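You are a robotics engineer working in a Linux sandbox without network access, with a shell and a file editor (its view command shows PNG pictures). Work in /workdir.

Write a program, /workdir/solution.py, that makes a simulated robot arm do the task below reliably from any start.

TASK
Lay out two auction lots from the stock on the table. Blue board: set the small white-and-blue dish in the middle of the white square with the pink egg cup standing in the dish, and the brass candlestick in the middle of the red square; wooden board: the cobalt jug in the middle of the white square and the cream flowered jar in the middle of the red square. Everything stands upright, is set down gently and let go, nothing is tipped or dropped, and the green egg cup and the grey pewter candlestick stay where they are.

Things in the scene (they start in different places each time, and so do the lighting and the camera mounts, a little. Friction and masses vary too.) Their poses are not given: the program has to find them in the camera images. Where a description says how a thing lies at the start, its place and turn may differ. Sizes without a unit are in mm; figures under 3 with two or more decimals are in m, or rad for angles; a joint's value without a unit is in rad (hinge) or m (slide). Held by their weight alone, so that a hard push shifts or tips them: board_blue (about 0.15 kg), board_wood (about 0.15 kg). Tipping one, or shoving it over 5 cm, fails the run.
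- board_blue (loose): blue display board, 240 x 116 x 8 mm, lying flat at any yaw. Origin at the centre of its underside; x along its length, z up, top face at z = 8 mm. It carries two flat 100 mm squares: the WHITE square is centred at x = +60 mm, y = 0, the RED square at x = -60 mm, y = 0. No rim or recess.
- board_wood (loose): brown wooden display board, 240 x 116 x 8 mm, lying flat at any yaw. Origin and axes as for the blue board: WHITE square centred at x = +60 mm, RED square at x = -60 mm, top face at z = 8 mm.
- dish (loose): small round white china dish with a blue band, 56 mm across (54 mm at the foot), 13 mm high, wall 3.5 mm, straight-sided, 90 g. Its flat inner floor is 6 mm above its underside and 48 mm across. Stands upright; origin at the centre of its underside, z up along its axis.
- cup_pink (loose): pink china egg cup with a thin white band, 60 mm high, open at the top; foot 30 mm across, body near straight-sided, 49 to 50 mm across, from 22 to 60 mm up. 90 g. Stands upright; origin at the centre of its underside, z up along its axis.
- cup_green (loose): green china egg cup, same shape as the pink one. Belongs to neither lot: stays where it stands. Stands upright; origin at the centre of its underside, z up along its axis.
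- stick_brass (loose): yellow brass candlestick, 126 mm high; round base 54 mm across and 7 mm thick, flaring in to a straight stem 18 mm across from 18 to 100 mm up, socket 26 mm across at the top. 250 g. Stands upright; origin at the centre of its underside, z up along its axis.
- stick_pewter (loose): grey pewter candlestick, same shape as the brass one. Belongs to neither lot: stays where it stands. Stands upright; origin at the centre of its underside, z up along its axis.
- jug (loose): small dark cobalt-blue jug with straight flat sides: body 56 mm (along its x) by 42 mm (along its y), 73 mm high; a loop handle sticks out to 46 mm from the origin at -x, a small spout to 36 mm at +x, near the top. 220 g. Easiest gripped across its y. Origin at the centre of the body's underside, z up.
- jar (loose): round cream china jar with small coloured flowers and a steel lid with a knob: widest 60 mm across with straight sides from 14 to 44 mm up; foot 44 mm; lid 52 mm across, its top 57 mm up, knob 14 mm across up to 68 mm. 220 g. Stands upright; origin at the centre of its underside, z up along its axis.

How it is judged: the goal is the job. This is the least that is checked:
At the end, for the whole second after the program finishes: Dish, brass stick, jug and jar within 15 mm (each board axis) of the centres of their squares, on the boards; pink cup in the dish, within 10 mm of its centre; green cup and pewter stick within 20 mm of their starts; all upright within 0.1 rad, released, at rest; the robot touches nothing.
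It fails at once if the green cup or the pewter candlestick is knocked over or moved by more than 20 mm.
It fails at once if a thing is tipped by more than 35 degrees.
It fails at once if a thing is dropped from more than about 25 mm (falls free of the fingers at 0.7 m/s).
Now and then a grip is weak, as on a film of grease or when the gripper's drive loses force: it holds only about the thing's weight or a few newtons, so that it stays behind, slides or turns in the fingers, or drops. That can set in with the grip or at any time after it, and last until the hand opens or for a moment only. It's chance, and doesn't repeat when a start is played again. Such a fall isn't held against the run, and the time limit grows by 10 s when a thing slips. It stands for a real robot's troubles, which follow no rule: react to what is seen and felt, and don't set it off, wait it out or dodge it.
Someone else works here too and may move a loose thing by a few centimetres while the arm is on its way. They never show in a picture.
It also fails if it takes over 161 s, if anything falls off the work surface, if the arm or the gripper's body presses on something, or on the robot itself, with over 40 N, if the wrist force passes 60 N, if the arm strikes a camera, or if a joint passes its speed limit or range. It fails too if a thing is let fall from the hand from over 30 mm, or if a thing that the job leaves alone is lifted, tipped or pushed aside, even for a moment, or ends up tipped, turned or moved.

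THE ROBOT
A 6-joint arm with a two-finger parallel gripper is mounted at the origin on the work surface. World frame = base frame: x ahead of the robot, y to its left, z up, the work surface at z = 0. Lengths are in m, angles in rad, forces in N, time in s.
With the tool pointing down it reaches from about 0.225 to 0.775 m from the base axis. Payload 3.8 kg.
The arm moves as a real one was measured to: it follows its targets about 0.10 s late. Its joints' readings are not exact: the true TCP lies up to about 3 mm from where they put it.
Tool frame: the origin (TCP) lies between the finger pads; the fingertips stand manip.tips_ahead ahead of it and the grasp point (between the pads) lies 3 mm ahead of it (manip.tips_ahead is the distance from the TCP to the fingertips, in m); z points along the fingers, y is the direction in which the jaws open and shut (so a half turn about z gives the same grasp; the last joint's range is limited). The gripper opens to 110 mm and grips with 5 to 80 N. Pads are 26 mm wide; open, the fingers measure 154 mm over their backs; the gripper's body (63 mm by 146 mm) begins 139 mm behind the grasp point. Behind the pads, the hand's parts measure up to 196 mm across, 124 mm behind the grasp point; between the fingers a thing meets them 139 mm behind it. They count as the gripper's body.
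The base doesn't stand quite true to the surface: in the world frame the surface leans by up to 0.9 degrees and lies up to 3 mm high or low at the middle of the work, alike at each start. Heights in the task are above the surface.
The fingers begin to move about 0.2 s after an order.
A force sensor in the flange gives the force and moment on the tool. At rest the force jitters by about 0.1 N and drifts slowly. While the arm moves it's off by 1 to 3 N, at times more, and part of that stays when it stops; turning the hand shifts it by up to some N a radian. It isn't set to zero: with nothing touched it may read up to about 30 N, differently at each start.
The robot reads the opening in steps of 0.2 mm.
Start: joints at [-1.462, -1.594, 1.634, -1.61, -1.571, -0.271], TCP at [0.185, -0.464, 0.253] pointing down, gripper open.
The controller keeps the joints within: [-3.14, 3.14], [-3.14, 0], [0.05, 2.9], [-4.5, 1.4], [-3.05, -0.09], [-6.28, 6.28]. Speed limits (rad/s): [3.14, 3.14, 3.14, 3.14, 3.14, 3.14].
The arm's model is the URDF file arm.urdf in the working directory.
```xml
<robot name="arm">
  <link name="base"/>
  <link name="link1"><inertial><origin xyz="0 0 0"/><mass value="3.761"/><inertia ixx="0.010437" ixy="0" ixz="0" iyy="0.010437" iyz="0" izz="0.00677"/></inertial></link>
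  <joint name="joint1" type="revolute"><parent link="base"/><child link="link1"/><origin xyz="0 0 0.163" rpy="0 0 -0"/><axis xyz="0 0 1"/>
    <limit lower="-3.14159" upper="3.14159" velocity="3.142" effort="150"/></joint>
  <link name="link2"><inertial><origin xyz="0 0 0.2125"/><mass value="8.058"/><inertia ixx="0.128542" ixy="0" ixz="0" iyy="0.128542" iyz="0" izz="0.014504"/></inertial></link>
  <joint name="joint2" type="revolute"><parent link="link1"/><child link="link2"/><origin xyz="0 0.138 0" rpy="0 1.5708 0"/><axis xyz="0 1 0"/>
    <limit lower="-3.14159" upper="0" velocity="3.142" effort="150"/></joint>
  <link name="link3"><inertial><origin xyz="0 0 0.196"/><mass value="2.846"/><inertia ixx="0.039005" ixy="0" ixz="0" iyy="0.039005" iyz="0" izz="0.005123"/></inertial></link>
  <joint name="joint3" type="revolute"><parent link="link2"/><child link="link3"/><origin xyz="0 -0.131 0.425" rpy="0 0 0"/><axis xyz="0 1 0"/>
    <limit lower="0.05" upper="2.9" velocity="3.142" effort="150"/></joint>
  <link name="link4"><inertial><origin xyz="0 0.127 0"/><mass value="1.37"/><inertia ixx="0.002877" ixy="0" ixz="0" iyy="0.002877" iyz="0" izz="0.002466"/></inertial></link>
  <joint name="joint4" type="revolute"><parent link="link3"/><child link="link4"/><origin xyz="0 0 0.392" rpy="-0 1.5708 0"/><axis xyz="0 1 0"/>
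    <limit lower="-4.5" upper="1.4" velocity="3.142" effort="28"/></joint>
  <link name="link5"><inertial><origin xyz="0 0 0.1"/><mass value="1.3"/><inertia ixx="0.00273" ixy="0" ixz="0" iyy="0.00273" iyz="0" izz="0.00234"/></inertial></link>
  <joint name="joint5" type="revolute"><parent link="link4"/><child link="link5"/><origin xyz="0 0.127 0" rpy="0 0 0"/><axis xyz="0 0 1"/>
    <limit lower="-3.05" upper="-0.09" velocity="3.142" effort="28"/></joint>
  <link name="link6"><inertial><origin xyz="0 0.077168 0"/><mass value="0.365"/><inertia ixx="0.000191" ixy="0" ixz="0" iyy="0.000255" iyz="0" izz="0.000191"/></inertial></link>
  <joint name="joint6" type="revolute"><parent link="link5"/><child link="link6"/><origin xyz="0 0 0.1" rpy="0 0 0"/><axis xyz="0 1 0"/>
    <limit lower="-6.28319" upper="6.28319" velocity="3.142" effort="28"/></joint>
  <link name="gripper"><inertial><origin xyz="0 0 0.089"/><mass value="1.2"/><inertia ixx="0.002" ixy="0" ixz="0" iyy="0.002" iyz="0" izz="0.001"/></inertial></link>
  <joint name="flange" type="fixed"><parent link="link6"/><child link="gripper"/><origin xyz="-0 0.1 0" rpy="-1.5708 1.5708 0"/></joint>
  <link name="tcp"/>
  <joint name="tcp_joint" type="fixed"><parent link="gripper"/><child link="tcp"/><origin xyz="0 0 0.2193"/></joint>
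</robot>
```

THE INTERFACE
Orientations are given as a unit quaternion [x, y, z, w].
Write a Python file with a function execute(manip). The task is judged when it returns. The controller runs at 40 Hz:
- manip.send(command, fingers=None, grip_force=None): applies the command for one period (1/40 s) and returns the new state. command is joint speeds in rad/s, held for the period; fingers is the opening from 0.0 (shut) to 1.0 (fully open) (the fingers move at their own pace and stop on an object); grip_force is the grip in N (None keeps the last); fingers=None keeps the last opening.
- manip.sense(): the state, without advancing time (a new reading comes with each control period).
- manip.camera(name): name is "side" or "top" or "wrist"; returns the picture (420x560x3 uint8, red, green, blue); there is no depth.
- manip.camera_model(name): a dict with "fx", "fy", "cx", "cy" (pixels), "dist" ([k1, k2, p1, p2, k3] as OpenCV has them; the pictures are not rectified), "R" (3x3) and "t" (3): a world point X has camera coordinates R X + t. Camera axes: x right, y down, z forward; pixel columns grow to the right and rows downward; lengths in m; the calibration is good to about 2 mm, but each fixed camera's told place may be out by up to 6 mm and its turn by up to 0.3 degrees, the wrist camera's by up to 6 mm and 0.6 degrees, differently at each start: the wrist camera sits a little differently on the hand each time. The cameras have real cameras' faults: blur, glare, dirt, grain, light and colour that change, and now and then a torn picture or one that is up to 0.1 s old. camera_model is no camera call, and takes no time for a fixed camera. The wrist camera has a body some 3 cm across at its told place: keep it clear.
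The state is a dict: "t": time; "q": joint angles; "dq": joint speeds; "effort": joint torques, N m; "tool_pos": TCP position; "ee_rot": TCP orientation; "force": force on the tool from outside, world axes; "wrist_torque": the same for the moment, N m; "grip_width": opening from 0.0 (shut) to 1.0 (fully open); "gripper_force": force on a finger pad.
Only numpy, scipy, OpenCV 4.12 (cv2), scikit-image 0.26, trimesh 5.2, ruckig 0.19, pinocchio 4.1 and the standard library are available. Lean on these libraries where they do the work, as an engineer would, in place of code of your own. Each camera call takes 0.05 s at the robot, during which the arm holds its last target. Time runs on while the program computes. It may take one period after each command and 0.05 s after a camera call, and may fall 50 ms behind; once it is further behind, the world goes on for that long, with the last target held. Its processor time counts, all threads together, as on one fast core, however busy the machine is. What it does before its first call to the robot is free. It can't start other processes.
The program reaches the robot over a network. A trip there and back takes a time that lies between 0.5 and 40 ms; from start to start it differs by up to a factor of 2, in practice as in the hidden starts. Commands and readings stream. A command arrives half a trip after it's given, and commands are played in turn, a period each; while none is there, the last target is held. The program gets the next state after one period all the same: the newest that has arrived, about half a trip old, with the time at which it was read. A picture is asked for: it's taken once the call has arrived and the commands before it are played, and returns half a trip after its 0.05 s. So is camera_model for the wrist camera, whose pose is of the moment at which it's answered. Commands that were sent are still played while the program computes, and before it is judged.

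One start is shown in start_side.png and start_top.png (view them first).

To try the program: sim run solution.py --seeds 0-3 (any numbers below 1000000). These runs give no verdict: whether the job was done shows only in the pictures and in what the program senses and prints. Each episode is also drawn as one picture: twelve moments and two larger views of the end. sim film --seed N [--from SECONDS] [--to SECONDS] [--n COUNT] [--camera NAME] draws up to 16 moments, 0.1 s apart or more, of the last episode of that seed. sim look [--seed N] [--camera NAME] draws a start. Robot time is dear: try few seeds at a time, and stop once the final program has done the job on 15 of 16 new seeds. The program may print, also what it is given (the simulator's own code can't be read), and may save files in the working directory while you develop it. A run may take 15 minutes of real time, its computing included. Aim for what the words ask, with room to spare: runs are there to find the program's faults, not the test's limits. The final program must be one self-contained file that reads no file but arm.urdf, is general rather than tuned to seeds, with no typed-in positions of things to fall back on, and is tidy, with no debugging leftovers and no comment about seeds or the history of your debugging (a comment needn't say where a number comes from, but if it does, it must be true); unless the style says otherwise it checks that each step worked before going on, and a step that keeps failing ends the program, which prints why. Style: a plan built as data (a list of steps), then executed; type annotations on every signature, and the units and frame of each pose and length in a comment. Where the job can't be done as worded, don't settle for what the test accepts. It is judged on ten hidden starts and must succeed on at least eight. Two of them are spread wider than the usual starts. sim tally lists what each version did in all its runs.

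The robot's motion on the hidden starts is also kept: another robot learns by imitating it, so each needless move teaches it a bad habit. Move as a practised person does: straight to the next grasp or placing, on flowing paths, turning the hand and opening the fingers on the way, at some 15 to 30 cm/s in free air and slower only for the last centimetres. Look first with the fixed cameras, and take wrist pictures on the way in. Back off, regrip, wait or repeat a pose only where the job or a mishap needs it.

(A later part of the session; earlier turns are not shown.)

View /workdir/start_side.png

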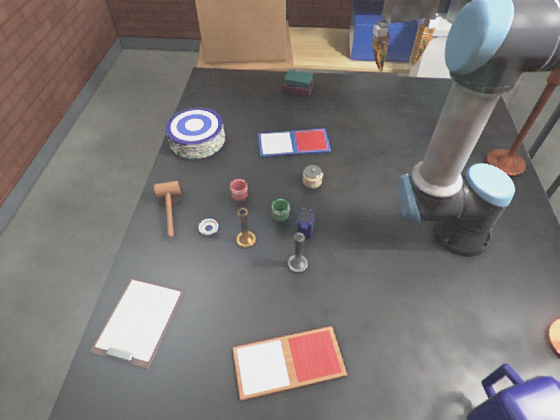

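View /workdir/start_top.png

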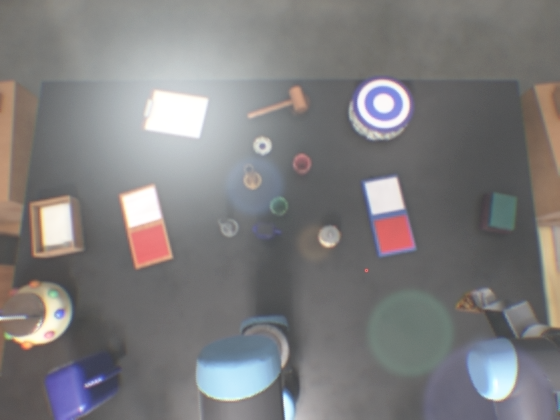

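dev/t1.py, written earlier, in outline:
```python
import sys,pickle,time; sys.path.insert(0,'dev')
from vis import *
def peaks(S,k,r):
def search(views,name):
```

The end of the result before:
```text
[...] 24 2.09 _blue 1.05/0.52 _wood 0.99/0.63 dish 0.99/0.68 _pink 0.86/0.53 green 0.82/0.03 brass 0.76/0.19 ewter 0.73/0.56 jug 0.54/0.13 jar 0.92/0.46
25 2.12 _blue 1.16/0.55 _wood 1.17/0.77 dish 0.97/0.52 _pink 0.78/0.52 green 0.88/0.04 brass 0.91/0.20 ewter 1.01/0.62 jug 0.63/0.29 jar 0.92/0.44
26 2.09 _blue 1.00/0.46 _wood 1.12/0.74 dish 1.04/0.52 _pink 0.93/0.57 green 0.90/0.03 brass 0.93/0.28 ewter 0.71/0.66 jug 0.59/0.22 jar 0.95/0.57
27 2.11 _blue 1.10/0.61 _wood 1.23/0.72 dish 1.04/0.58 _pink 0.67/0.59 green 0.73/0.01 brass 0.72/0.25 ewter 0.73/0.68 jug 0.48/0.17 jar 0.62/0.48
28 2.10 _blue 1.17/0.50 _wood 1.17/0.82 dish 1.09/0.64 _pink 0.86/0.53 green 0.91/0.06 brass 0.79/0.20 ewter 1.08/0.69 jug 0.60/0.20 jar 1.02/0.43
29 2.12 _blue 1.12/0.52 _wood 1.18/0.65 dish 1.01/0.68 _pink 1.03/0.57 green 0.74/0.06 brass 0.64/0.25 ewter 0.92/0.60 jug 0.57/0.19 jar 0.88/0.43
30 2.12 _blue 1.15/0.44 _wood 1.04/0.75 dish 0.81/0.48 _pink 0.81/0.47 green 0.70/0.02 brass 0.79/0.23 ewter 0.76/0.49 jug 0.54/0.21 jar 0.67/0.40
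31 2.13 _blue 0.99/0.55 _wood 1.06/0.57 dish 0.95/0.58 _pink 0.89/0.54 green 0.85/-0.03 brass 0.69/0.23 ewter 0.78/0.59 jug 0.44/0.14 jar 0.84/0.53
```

```bash
cd /workdir; cat > dev/t2.py <<'E'
import sys,pickle,time; sys.path.insert(0,'dev')
from t1 import *
G=pickle.load(open('data/G.pkl','rb'))
col=dict(zip(PARTS,[(0,255,255),(255,255,0),(0,0,255),(255,0,255),(0,255,0),(255,128,0),(255,0,0),(255,255,255),(0,255,255)]))
T=[]
for i in (0,3,4,11,21,27):
    d=pickle.load(open(f'data/s{i}.pkl','rb')); v=View(d['side'][0],d['side_m']); im=cv2.resize(d['side'][0],None,fx=2,fy=2)
    for n,c in G[i].items(): draw(im,v,n,c[0][1],col[n],2)
    T.append(im[200:800,320:820])
cv2.imwrite('pics/d.png',np.vstack([np.hstack(T[:3]),np.hstack(T[3:])])[...,::-1])
A={n:np.array([G[i][n][0][1] for i in G]) for n in PARTS}
for n,a in A.items(): print(n,a[:,:2].min(0).round(2),a[:,:2].max(0).round(2))
N=list(PARTS)[2:]
print(sorted(round(min(np.linalg.norm(G[i][a][0][1][:2]-G[i][b][0][1][:2]) for a in N for b in N if a!=b),3) for i in G))
print(np.round([np.linalg.norm(G[i]['jug'][0][1][:2]-G[i]['jar'][0][1][:2]) for i in G],2))
# mean wrist picture with nominal fingers
from scipy.spatial.transform import Rotation as Ro
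ims=[]
for i in range(32):
    d=pickle.load(open(f'data/s{i}.pkl','rb')); f=d['wrist'][0].astype(float); ims.append(((f[...,0]-f[...,2])/(f.sum(2)+30)>.08)*255.)
im=cv2.resize(np.mean(ims,0).astype(np.uint8),None,fx=3,fy=3); im=cv2.cvtColor(im,cv2.COLOR_GRAY2BGR)
v=View(d['wrist'][0],d['wrist_m']); s=d['state']; Rt=Ro.from_quat(s['ee_rot']).as_matrix()
for sg in (-1,1):
  for P in ([(13,55,-100),(13,55,22),(-13,55,22),(-13,55,-100)],[(-13,55,22),(-13,77,-22),(-13,98,-121)],[(-13,55,22),(-13,90,-100)]):
    P=np.array(P)*[1,sg,1]/1000
    cv2.polylines(im,[np.round((v.project(P@Rt.T+s['tool_pos'])+.5)*3-.5).astype(np.int32)],False,(0,0,255))
cv2.imwrite('pics/f.png',im[600:])
E
OMP_NUM_THREADS=1 python dev/t2.py
```

View /workdir/pics/d.png

View /workdir/pics/f.png

```text
board_blue [ 0.38 -0.43] [0.6 0.4]
board_wood [ 0.39 -0.42] [0.64 0.42]
dish [ 0.41 -0.2 ] [0.69 0.2 ]
cup_pink [ 0.43 -0.2 ] [0.68 0.18]
cup_green [ 0.43 -0.2 ] [0.7  0.17]
stick_brass [ 0.4  -0.18] [0.7  0.21]
stick_pewter [ 0.4  -0.18] [0.71 0.21]
jug [ 0.42 -0.22] [0.7  0.18]
jar [ 0.41 -0.2 ] [0.71 0.21]
[np.float64(0.003), np.float64(0.003), np.float64(0.004), np.float64(0.07), np.float64(0.071), np.float64(0.072), np.float64(0.076), np.float64(0.079), np.float64(0.08), np.float64(0.08), np.float64(0.08), np.float64(0.081), np.float64(0.082), np.float64(0.083), np.float64(0.084), np.float64(0.084), np.float64(0.085), np.float64(0.085), np.float64(0.086), np.float64(0.086), np.float64(0.087), np.float64(0.087), np.float64(0.088), np.float64(0.089), np.float64(0.09), np.float64(0.091), np.float64(0.092), np.float64(0.093), np.float64(0.095), np.float64(0.096), np.float64(0.097), np.float64(0.099)]
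[0.1  0.21 0.29 0.25 0.27 0.23 0.26 0.2  0.18 0.28 0.12 0.23 0.21 0.31
 0.15 0.14 0.26 0.16 0.18 0.22 0.13 0.2  0.19 0.24 0.16 0.33 0.17 0.27
 0.34 0.19 0.26 0.1 ]
```

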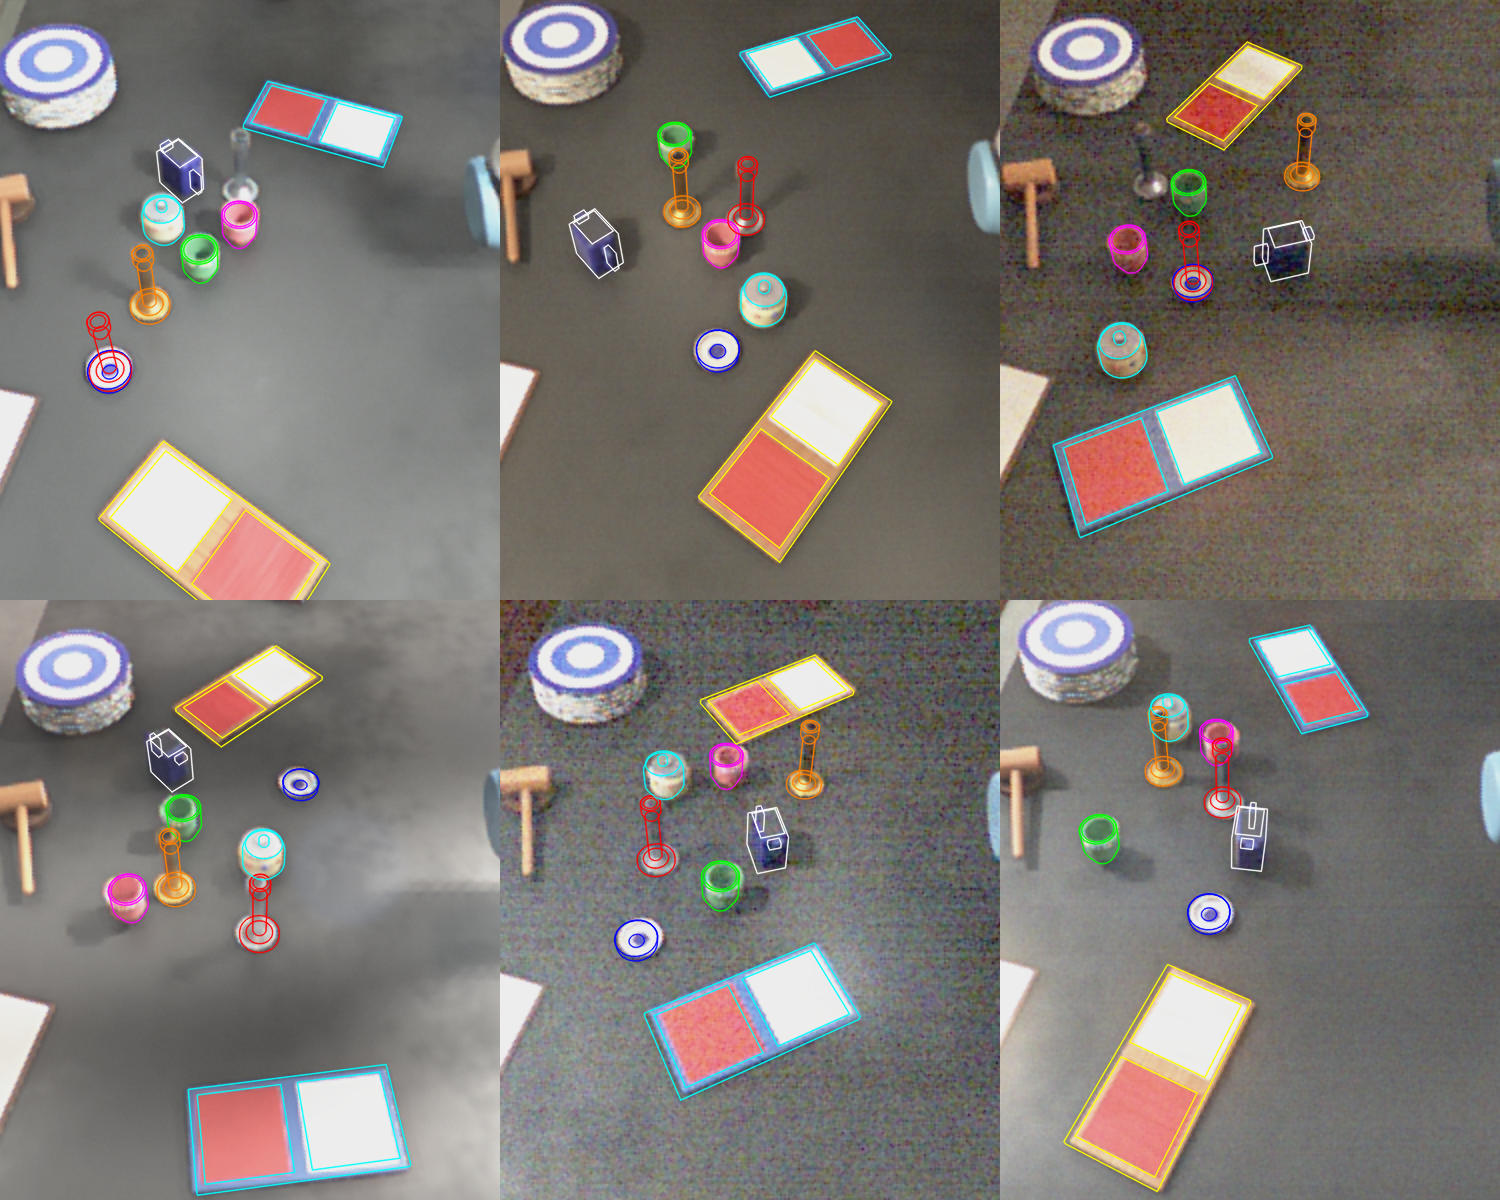

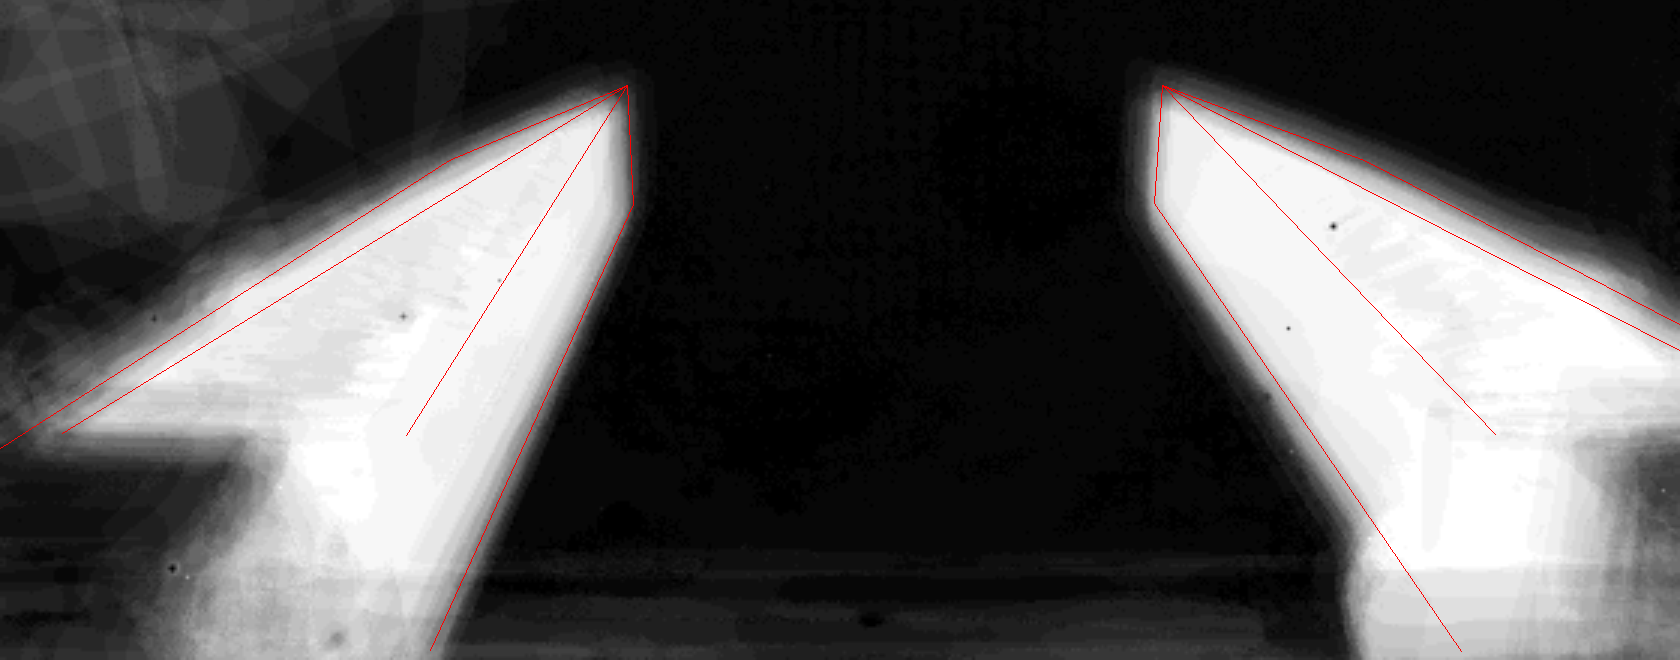

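```bash
cd /workdir; cat > dev/t3.py <<'E'
import sys,pickle,time; sys.path.insert(0,'dev')
from t1 import *
from scipy.spatial.transform import Rotation as Ro
from scipy.optimize import least_squares
from scipy.ndimage import map_coordinates
np.set_printoptions(precision=2,suppress=True,linewidth=200)
OUT=np.array([(13,0,-70),(13,0,22),(-13,0,22),(-13,10.5,0),(-13,18,-20),(-13,24,-40)])/1000
def outline(w):
    u=np.linspace(.15,.85,8)[:,None]; P=[];D=[]
    for sg in (-1,1):
        O=(OUT+[0,w/2,0])*[1,sg,1]
        for a,b in zip(O,O[1:]): P.append(a+u*(b-a)); D.append(np.tile((b-a)*sg,(8,1)))
    return np.vstack(P),np.vstack(D)
def calib(img,m,s):
    v=View(img,m); Rt=Ro.from_quat(s['ee_rot']).as_matrix(); R0=v.R@Rt; e0=Rt.T@(v.eye-s['tool_pos'])
    P,D=outline(s['grip_width']*.11)
    o=cv2.GaussianBlur((v.rgb[...,0]-v.rgb[...,2])/(v.rgb.sum(2)+30),(0,0),1.)
    def proj(x,P):
        R=Ro.from_rotvec(x[3:]).as_matrix()@R0
        return cv2.projectPoints(P,cv2.Rodrigues(R)[0],-R@(e0+x[:3]),v.K,v.dist)[0][:,0]
    x=np.zeros(6)
    for reach in (14,5,3):
        p=proj(x,P); t=proj(x,P+.01*D)-p; n=np.c_[-t[:,1],t[:,0]]; n/=np.linalg.norm(n,axis=1,keepdims=True)
        k=np.arange(-reach,reach+.1,.25); S=p[:,None]+k[:,None]*n[:,None]
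        f=lambda S:map_coordinates(o,[S[...,1],S[...,0]],order=1,mode='nearest')
        g=f(S+1.5*n[:,None])-f(S-1.5*n[:,None])
        g*=np.sign(g.sum()); hit=p+k[g.argmax(1)][:,None]*n
        r=least_squares(lambda x:np.r_[((proj(x,P)-hit)*n).sum(1)*.5,x[:3]/.006,x[3:]/.006],x,loss='cauchy' if reach<10 else 'soft_l1',x_scale=.005); x=r.x
    return x,r.fun[:-6]*2,R0,e0
if __name__=='__main__':
  X=[];Rs=[]
  for i in range(32):
    d=pickle.load(open(f'data/s{i}.pkl','rb')); t=time.process_time()
    o=[calib(im,d['wrist_m'],d['state']) for im in d['wrist']]; x,r=o[0][:2]; X.append(x); Rs.append(r)
    print(i,x[:3]*1000,np.degrees(x[3:]),np.median(abs(r)).round(2),np.std([a[0] for a in o],0)*1000, round((time.process_time()-t)/3,3))
  print(np.mean(X,0)*1000,np.std(X,0)*1000); print(np.median(Rs,0).reshape(2,-1,8))
E
OMP_NUM_THREADS=1 python dev/t3.py
```

```text
0 [ 5.26 -5.4  -0.38] [-2.16 -0.05 -0.31] 0.49 [0.08 0.02 0.12 0.47 0.1  0.15] 0.04
1 [ 5.39  1.25 -0.39] [-2.43 -0.3  -0.13] 0.74 [0.16 0.02 0.09 0.81 0.03 0.29] 0.043
2 [ 4.84  0.39 -5.87] [-2.54 -0.12  0.2 ] 0.5 [0.21 0.01 0.07 1.05 0.2  0.07] 0.035
3 [10.15  1.49 -1.98] [-2.98 -0.88 -0.28] 0.71 [0.12 0.13 0.05 0.51 0.52 0.42] 0.038
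4 [ 5.04 -2.06 -0.44] [-0.95 -0.02 -0.62] 0.51 [1.68 0.13 2.96 9.73 3.21 4.48] 0.036
5 [ 9.62  1.1  -2.02] [-1.43 -0.17  0.48] 0.76 [0.47 0.05 0.22 2.32 0.22 0.6 ] 0.03
6 [ 8.56 -0.3   0.88] [-2.62  0.27  0.05] 0.5 [0.24 0.05 0.18 1.47 0.2  0.16] 0.024
7 [ 9.49 -2.73 -0.94] [-2.84 -0.09 -0.46] 0.58 [0.15 0.03 0.07 1.05 0.12 0.21] 0.028
8 [ 2.41 -1.72 -1.96] [-0.93  0.06  1.55] 0.49 [0.44 0.07 0.09 2.3  0.25 0.16] 0.031
9 [ 8.13  1.62 -0.37] [-2.05 -0.05  0.11] 0.44 [0.1  0.02 0.16 0.57 0.17 0.29] 0.027
10 [-0.81 -4.88 -0.62] [-0.6  -0.15 -0.28] 0.63 [0.4  0.01 0.21 2.04 0.01 0.35] 0.031
11 [ 0.26 -3.38 -4.15] [-1.56  1.22 -0.13] 0.58 [0.4  0.42 0.26 2.04 1.74 0.39] 0.03
12 [5.54 2.2  0.17] [-1.6  -0.13  0.09] 0.63 [0.06 0.04 0.06 0.27 0.22 0.06] 0.027
13 [ 7.04 -3.82  2.51] [-1.34  0.19 -1.35] 0.52 [0.14 0.05 0.1  0.79 0.17 0.16] 0.032
14 [ 3.54 -1.1  -3.37] [-1.62 -0.03 -1.05] 0.47 [0.54 0.13 0.36 2.93 0.5  0.7 ] 0.025
15 [ 4.71 -9.31  2.06] [-1.17  0.22 -1.41] 0.47 [0.13 0.03 0.06 0.66 0.13 0.1 ] 0.03
16 [ 0.41 -0.16  1.35] [-0.76 -0.15  1.38] 0.7 [0.77 0.16 0.32 4.3  0.53 0.66] 0.031
17 [10.21 -1.43  3.01] [-1.95 -0.08  0.47] 0.76 [0.65 0.14 0.19 3.28 0.4  1.15] 0.033
18 [ 5.31 -3.81 -1.4 ] [-2.57  0.94  0.25] 0.33 [0.05 0.29 0.08 0.36 1.22 0.5 ] 0.035
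19 [ 4.49 -4.14 -1.55] [-0.99 -0.04  0.2 ] 0.65 [0.28 0.02 0.14 1.46 0.12 0.42] 0.032
20 [ 6.89  0.11 -0.02] [-1.93 -0.15  0.54] 0.61 [0.03 0.05 0.02 0.09 0.17 0.16] 0.025
21 [ 4.33 -0.74 -0.11] [-0.83 -0.14 -0.02] 0.57 [0.67 0.13 0.25 3.43 0.5  0.1 ] 0.032
22 [ 3.37  0.88 -4.21] [-1.47 -0.39 -0.06] 0.59 [0.09 0.12 0.06 0.39 0.51 0.18] 0.026
23 [ 3.1  -2.48  1.72] [-1.35  0.15 -1.3 ] 0.39 [0.07 0.02 0.05 0.39 0.06 0.06] 0.028
24 [ 6.21 -4.93  0.9 ] [-0.29 -0.31 -0.25] 0.56 [0.12 0.07 0.05 0.57 0.26 0.18] 0.028
25 [ 1.42 -7.01 -2.11] [-0.93 -0.04 -1.84] 0.37 [0.06 0.01 0.09 0.18 0.04 0.15] 0.041
26 [ 4.44 -3.44 -3.17] [-2.58  0.05  0.15] 0.47 [0.09 0.01 0.07 0.47 0.04 0.04] 0.028
27 [ 5.94  1.17 -5.51] [-1.51  0.11 -1.15] 0.5 [0.12 0.   0.16 0.79 0.03 0.06] 0.03
28 [ 8.74 -3.19 -6.59] [-1.19 -0.12  0.01] 0.66 [0.53 0.04 0.7  2.93 0.59 1.04] 0.03
29 [ 6.03  1.5  -1.32] [-2.67 -0.69 -0.39] 0.74 [0.73 0.21 0.25 3.5  0.87 1.15] 0.033
30 [-1.29 -3.73 -3.08] [-0.21  0.12 -1.79] 0.51 [0.09 0.07 0.18 0.51 0.06 0.74] 0.023
31 [ 8.56 -2.1  -2.08] [-1.79  1.54  0.11] 0.63 [0.75 0.28 0.33 3.8  1.16 0.65] 0.031
[  5.23  -1.88  -1.28 -28.28   0.42  -3.94] [ 3.06  2.74  2.35 13.1   7.98 13.55]
[[[-1.06 -0.55 -0.13  0.18  0.43  0.5   0.6   0.84]
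  [-0.28 -0.2  -0.15 -0.11  0.    0.02  0.19  0.12]
  [-0.12 -0.22  0.19  0.35  0.28  0.12  0.47  0.59]
  [ 0.59  0.53 -0.07 -0.    0.43  0.08 -0.51 -0.19]
  [-0.21 -0.23 -0.2  -0.78 -0.52 -0.3  -0.67 -0.84]]

 [[-1.16 -0.58 -0.38 -0.17  0.06  0.24  0.43  0.61]
  [ 0.14  0.04 -0.02 -0.08  0.04  0.03  0.05 -0.01]
  [ 0.03 -0.15  0.24  0.53  0.17  0.18  0.53  0.49]
  [ 0.89  0.77  0.05  0.26  0.6   0.08 -0.41 -0.01]
  [-0.37 -0.21 -0.46 -0.82 -0.82 -0.6  -1.04 -1.08]]]
```

```bash
cd /workdir; cat > dev/t4.py <<'E'
import sys; sys.path.insert(0,'dev')
import t3; from t3 import *
src=open('dev/t3.py').read().replace("return x,r.fun[:-6]*2,R0,e0","return x,hit,n,proj").split("if __name__")[0]
exec(src)
D=[pickle.load(open(f'data/s{i}.pkl','rb')) for i in range(32)]
def setm(a):
    OUT[:]=np.array([(a[0],a[7],-70),(a[1],a[8],22),(a[2],a[8],22),(-13,a[3],0),(-13,a[4],-20),(-13,a[5],-40)])/1000
a=np.array([15,13,-13,10.5,18,24,0,0,0.])
for it in range(3):
    setm(a); O=[calib(np.median(d['wrist'],0).astype(np.uint8),d['wrist_m'],d['state']) for d in D]
    def res(z):
        setm(z[:9]); P,_=outline(.11); X=z[9:].reshape(-1,6)/1000
        return np.r_[np.concatenate([np.r_[((o[3](x,P)-o[1])*o[2]).sum(1)*1.,x[:3]/.003,x[3:]/.005] for o,x in zip(O,X)]),z[6],X.mean(0)[:3]/.0002,X.mean(0)[3:]/.0002]
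    r=least_squares(res,np.r_[a,np.ravel([o[0] for o in O])*1000*[1]],loss='soft_l1',max_nfev=12); a=r.x[:9]; X=r.x[9:].reshape(-1,6)
    print(a,X.mean(0),X.std(0))
print(X); print(np.median(r.fun[:32*86].reshape(32,86)[:,:80],0).reshape(2,-1,8))
E
OMP_NUM_THREADS=1 python dev/t4.py
```

```text
[ 10.91  13.34 -11.7    8.25  18.37  26.61  -0.    -1.31   0.19] [ 0.03 -1.73 -0.03  0.   -0.02 -3.05] [ 2.83  3.37  2.28  8.28  7.36 14.26]
[ 10.31  13.1  -11.82   8.25  18.42  26.8    0.    -1.44   0.17] [ 0.02 -1.75 -0.01  0.01 -0.01 -2.99] [ 2.67  3.23  2.38  6.06  9.09 14.22]
[ 10.6   13.01 -11.81   8.26  18.39  26.74   0.    -1.29   0.17] [ 0.03 -1.73 -0.01  0.01 -0.   -2.97] [ 2.72  3.14  2.38  6.36  8.58 14.04]
[[ -1.19  -5.94   1.57  -2.84   0.93  -6.43]
 [ -1.23   2.01   1.65  -6.24  -8.76  -2.64]
 [ -2.21   1.17  -3.58  -6.95  -4.97   5.76]
 [  2.89   0.91   0.34 -12.41 -12.69  -5.31]
 [  2.51  -2.15  -1.98  -2.96   2.55  -4.52]
 [  4.75   1.4   -1.02   1.58  -3.76   9.61]
 [  2.03  -0.9    2.77 -10.13   7.07   0.8 ]
 [  2.05  -2.76   1.22  -9.01  -1.14  -7.18]
 [ -1.37  -2.03  -1.18   3.35   2.59  26.25]
 [  1.72   1.86   1.63  -1.06  -1.94   2.22]
 [ -2.72  -4.48  -0.88   1.16  -3.91  -1.69]
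 [ -3.78  -2.83  -2.74  -3.34  18.91   2.56]
 [  0.7    2.54   2.36   0.27  -3.22   1.98]
 [  2.19  -5.39   3.03   2.96  10.08 -22.78]
 [ -2.36  -1.95  -2.27   2.43   2.61 -17.78]
 [ -0.09 -11.08   2.85   5.55  10.86 -26.58]
 [ -3.45   2.59   2.06   7.85 -12.83  28.7 ]
 [  4.6   -0.8    4.7   -2.19  -3.26  10.72]
 [ -1.83  -3.38   0.91  -6.14  14.83   5.67]
 [ -0.93  -2.93  -0.68  11.31  -4.97   5.44]
 [  0.86   0.69   1.42  -1.29  -4.77   9.76]
 [  1.82   0.11   0.41   0.85  -5.47   0.68]
 [ -1.21   1.44  -2.96  -0.62  -9.54  -1.72]
 [ -2.34  -2.51   3.54   6.33   2.67 -22.32]
 [  4.69  -4.08   0.11   3.72  -9.43  -4.46]
 [ -2.72  -7.63  -1.71   5.65   1.84 -30.38]
 [ -3.13  -2.51  -1.31  -5.19  -2.35   4.07]
 [  0.71   0.77  -4.06   1.42   4.   -18.81]
 [  3.84  -2.45  -5.34   4.16  -5.37  -1.19]
 [ -1.24   1.34   1.38  -6.3  -11.45  -7.31]
 [ -5.73  -5.45  -2.29  19.34   8.91 -32.88]
 [  3.08  -0.89  -0.37  -0.92  21.9    4.77]]
[[[-0.32 -0.04  0.01  0.01  0.07  0.05 -0.07  0.01]
  [ 0.05 -0.09 -0.13 -0.09  0.1  -0.   -0.07 -0.06]
  [-0.   -0.34 -0.44 -0.15  0.07  0.03 -0.15  0.15]
  [-0.58  0.09 -0.01 -0.45  0.08  0.07 -0.56 -0.3 ]
  [ 0.01  0.23 -0.31 -0.26  0.22 -0.13 -0.09  0.21]]

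 [[ 0.15  0.22  0.15  0.02  0.01 -0.03 -0.08 -0.13]
  [ 0.13  0.12  0.03 -0.13  0.01  0.07  0.08 -0.2 ]
  [ 0.09 -0.23  0.    0.23  0.36  0.07 -0.21  0.08]
  [-0.24  0.42  0.3  -0.31  0.44  0.18 -0.24  0.34]
  [ 0.03  0.24 -0.22 -0.17 -0.04 -0.29 -0.06  0.13]]]
```

```bash
cd /workdir; cat > dev/t5.py <<'E'
import sys; sys.path.insert(0,'dev')
import t3; from t3 import *
exec(open('dev/t3.py').read().replace("return x,r.fun[:-6]*2,R0,e0","return x,hit,n,proj").split("if __name__")[0])
OUT[:]=np.array([(10.6,-1.3,-70),(13,.2,22),(-11.8,.2,22),(-13,8.3,0),(-13,18.4,-20),(-13,26.7,-40)])/1000
T=[]
for i in (8,15,25,30):
    d=pickle.load(open(f'data/s{i}.pkl','rb')); x,hit,n,proj=calib(d['wrist'][0],d['wrist_m'],d['state']); print(x*1000,d['wrist_m']['t'])
    im=cv2.resize(d['wrist'][0],None,fx=2,fy=2); P,_=outline(.11)
    for p,c in ((proj(x,P),(0,255,0)),(proj(0*x,P),(0,0,255))):
        for u in p: cv2.circle(im,tuple(np.round(u*2+.5).astype(int)),1,c,-1)
    T.append(im[430:])
cv2.imwrite('pics/f.png',np.vstack(T)[...,::-1])
E
OMP_NUM_THREADS=1 python dev/t5.py
```

View /workdir/pics/f.png

```text
[-1.11 -2.03 -1.35  1.97  2.23 25.88] [0.01 0.45 0.58]
[  0.27 -11.44   2.55   3.24  12.   -27.98] [0.01 0.45 0.58]
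[ -2.12  -7.53  -1.87   2.63   1.4  -30.94] [0.01 0.45 0.58]
[ -5.72  -5.75  -2.25  19.3    9.93 -33.76] [0.01 0.45 0.58]
```

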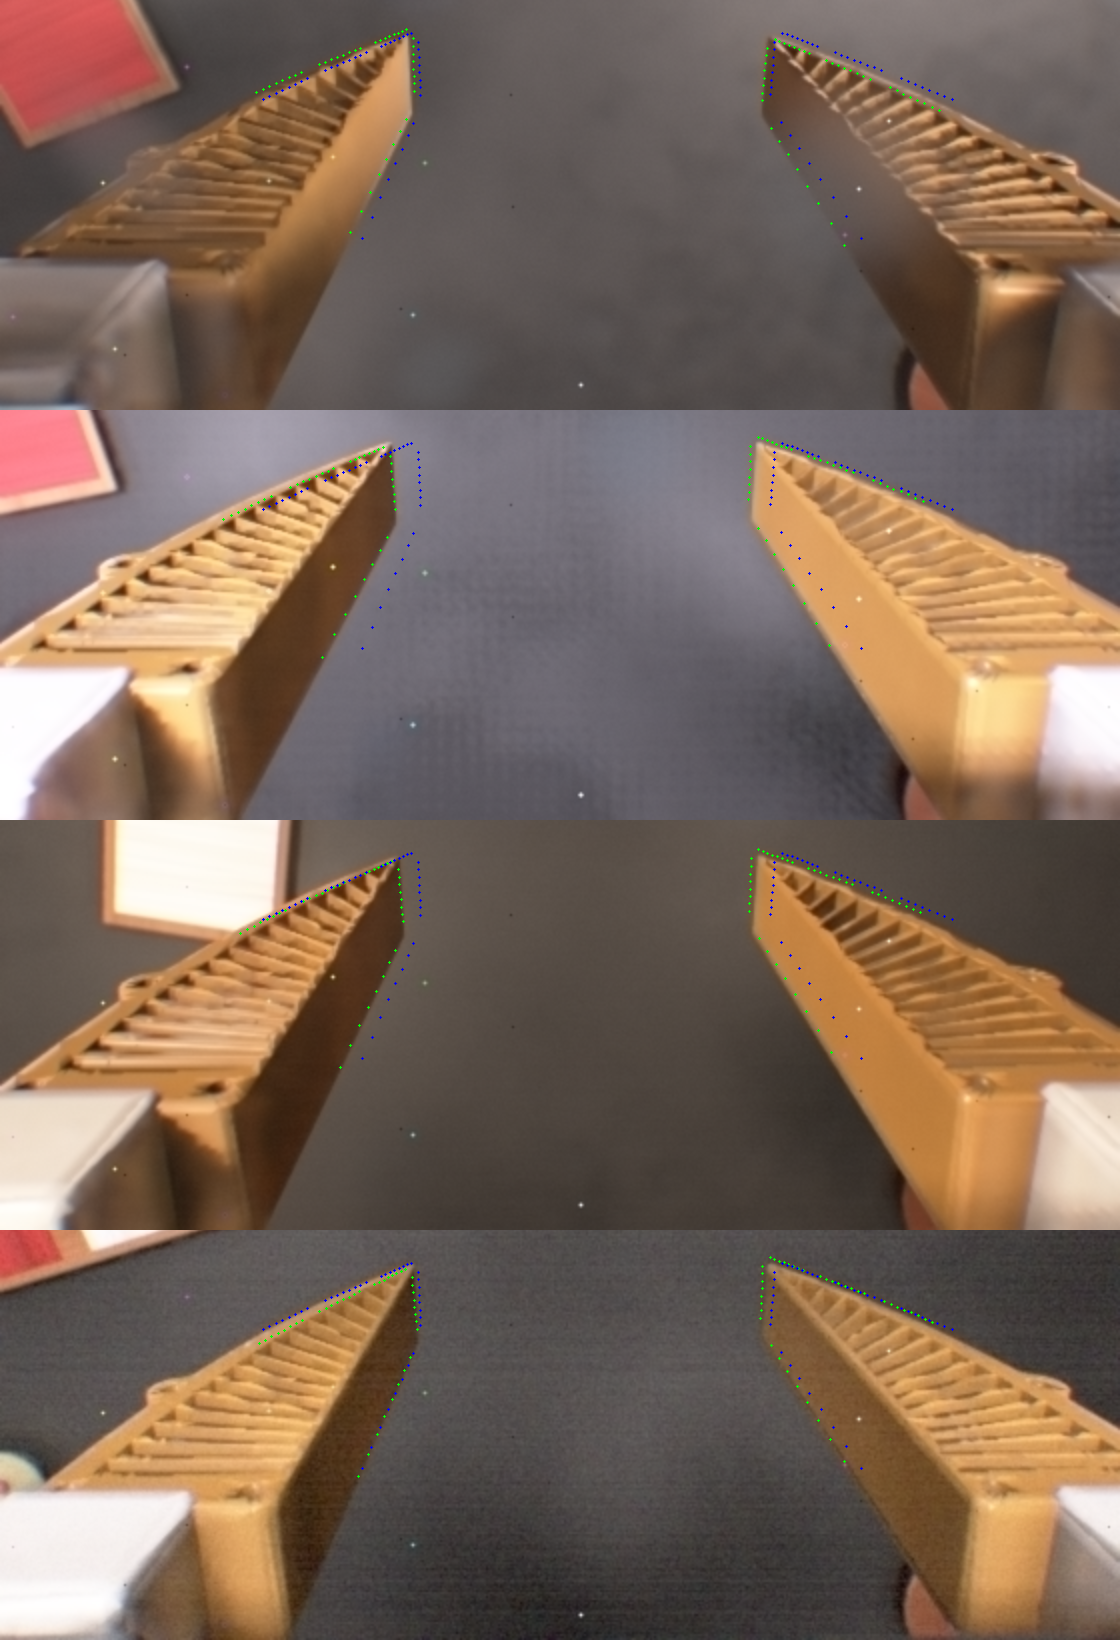

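```bash
cd /workdir; python - <<'E'
s=open('dev/t3.py').read()
a=s.index("    x=np.zeros(6)"); b=s.index("    return x,r.fun")
s=s[:a]+'''    x=np.zeros(6); spread=np.repeat([.0035,.005],3)
    for reach in (14,4,2,1.5):
        p=proj(x,P); t=proj(x,P+.01*D)-p; n=np.c_[-t[:,1],t[:,0]]; n/=np.linalg.norm(n,axis=1,keepdims=True)
        k=np.arange(-reach,reach+.1,.25); S=p[:,None]+k[:,None]*n[:,None]
        f=lambda im,S:cv2.remap(im,S.astype(np.float32),None,cv2.INTER_LINEAR,borderMode=cv2.BORDER_REPLICATE)
        if reach>3:
            g=f(o,S+1.5*n[:,None])-f(o,S-1.5*n[:,None]); g*=np.sign(g.sum())
        else: g=np.linalg.norm(f(v.rgb,S+.7*n[:,None])-f(v.rgb,S-.7*n[:,None]),axis=2)
        hit=p+k[g.argmax(1)][:,None]*n
        def res(x):
            e=((proj(x,P)-hit)*n).sum(1); return np.r_[e/(1+e*e)**.25,x/spread]
        r=least_squares(res,x,x_scale=spread,xtol=1e-3,ftol=1e-3); x=r.x
'''+s[b:]
s=s.replace("OUT=np.array([(13,0,-70),(13,0,22),(-13,0,22),(-13,10.5,0),(-13,18,-20),(-13,24,-40)])","OUT=np.array([(13,0,-70),(13,0,22),(-12,0,22),(-13,9,0),(-13,18.5,-20),(-13,26.7,-40)])")
open('dev/t3.py','w').write(s)
E
sed -i 's/a=np.array(\[15.*/a=np.array([13,13,-12,9,18.5,26.7,0,0,0.])/' dev/t4.py
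OMP_NUM_THREADS=1 python dev/t4.py
```

```text
[ 12.22  13.72 -11.92   9.61  19.25  27.32  -0.    -0.5    0.45] [-0.5  -1.47  0.06 -0.06  0.02  0.45] [2.36 2.63 2.43 5.33 5.76 7.55]
[ 12.39  13.83 -11.86   9.49  19.19  27.28   0.    -0.45   0.45] [-0.44 -1.48  0.06 -0.06  0.03  0.52] [2.32 2.64 2.45 4.76 5.84 7.34]
[ 12.37  13.87 -11.84   9.36  19.14  27.2    0.    -0.48   0.45] [-0.4  -1.48  0.05 -0.06  0.03  0.54] [2.32 2.59 2.44 4.73 5.76 7.1 ]
[[ -0.77  -6.1   -0.31  -5.78   2.05  -4.78]
 [  0.56   2.65  -0.25 -17.99 -10.86  -3.23]
 [ -3.36  -0.67  -2.23  -4.48   3.43   6.79]
 [  0.64   0.57   1.5   -2.43  -7.23   7.96]
 [  1.94  -1.4   -5.89  -2.53   0.61  -7.08]
 [  3.78   1.4   -2.88   4.23  -3.37  13.84]
 [  0.48   0.68   2.77  -2.17  -0.96  -3.35]
 [  0.3   -2.36   0.6   -4.63  -0.97   1.9 ]
 [ -1.78  -2.26   0.58   1.23  -1.11  10.69]
 [  0.02   1.16   0.54   2.76   1.     5.05]
 [ -1.88  -5.49  -3.31  -3.88  -0.35  -5.49]
 [ -5.53  -2.84  -2.55   2.51  15.07 -12.38]
 [  0.21   2.56   1.61   1.63  -0.21  10.87]
 [  3.04   0.54   4.32   0.43  -9.47   4.38]
 [ -2.62  -0.54  -0.17   1.41   0.84  -4.86]
 [ -0.34  -7.43   3.99   3.53   0.05 -12.4 ]
 [ -2.04  -3.31   2.1   -2.35   4.73  -0.5 ]
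 [  4.32  -1.77   2.3   -2.44   0.44   8.6 ]
 [ -2.74  -0.16   2.24  -0.77   0.2    5.19]
 [ -0.41  -4.42  -0.09   2.22   0.08   4.57]
 [  0.04  -1.08   1.77  -0.35  -1.09  -4.93]
 [  0.68  -0.24   1.64   6.59   0.19  10.97]
 [ -2.09   0.11  -2.19   1.31  -1.     4.22]
 [ -2.81  -2.8    4.5    4.25   8.01  -9.53]
 [  3.29  -4.98  -2.24   7.13  -4.53   4.15]
 [ -2.44  -5.73  -0.39   1.46  -0.37 -10.77]
 [ -3.34  -2.76   0.22  -4.92  -0.25   1.43]
 [ -0.12   0.74  -2.69   2.97   7.94  -5.68]
 [  2.81  -3.46  -3.19   5.15   0.04   3.88]
 [ -2.3    0.4    1.52  -3.49  -4.39   1.71]
 [ -2.24   1.53  -2.46   3.8  -11.96   1.06]
 [  1.95   0.19   0.33   3.8   14.36  -4.97]]
[[[-0.02 -0.12 -0.09 -0.1  -0.17 -0.05 -0.    0.09]
  [ 0.06  0.01  0.05  0.02  0.02  0.06  0.04  0.12]
  [ 0.1  -0.04 -0.15 -0.07 -0.05 -0.27 -0.11 -0.07]
  [-0.08  0.1   0.04 -0.21 -0.03 -0.06 -0.04  0.49]
  [ 0.31  0.01 -0.04  0.06 -0.04 -0.18  0.01  0.23]]

 [[ 0.04  0.04 -0.02 -0.11 -0.04 -0.05 -0.02 -0.08]
  [-0.06 -0.05 -0.02 -0.06  0.03 -0.05 -0.    0.06]
  [ 0.01 -0.28 -0.    0.38  0.33  0.27 -0.24  0.01]
  [-0.37  0.05  0.05 -0.56 -0.16 -0.45 -0.34 -0.2 ]
  [-0.06 -0.2  -0.06 -0.11 -0.17 -0.13 -0.03  0.13]]]
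```

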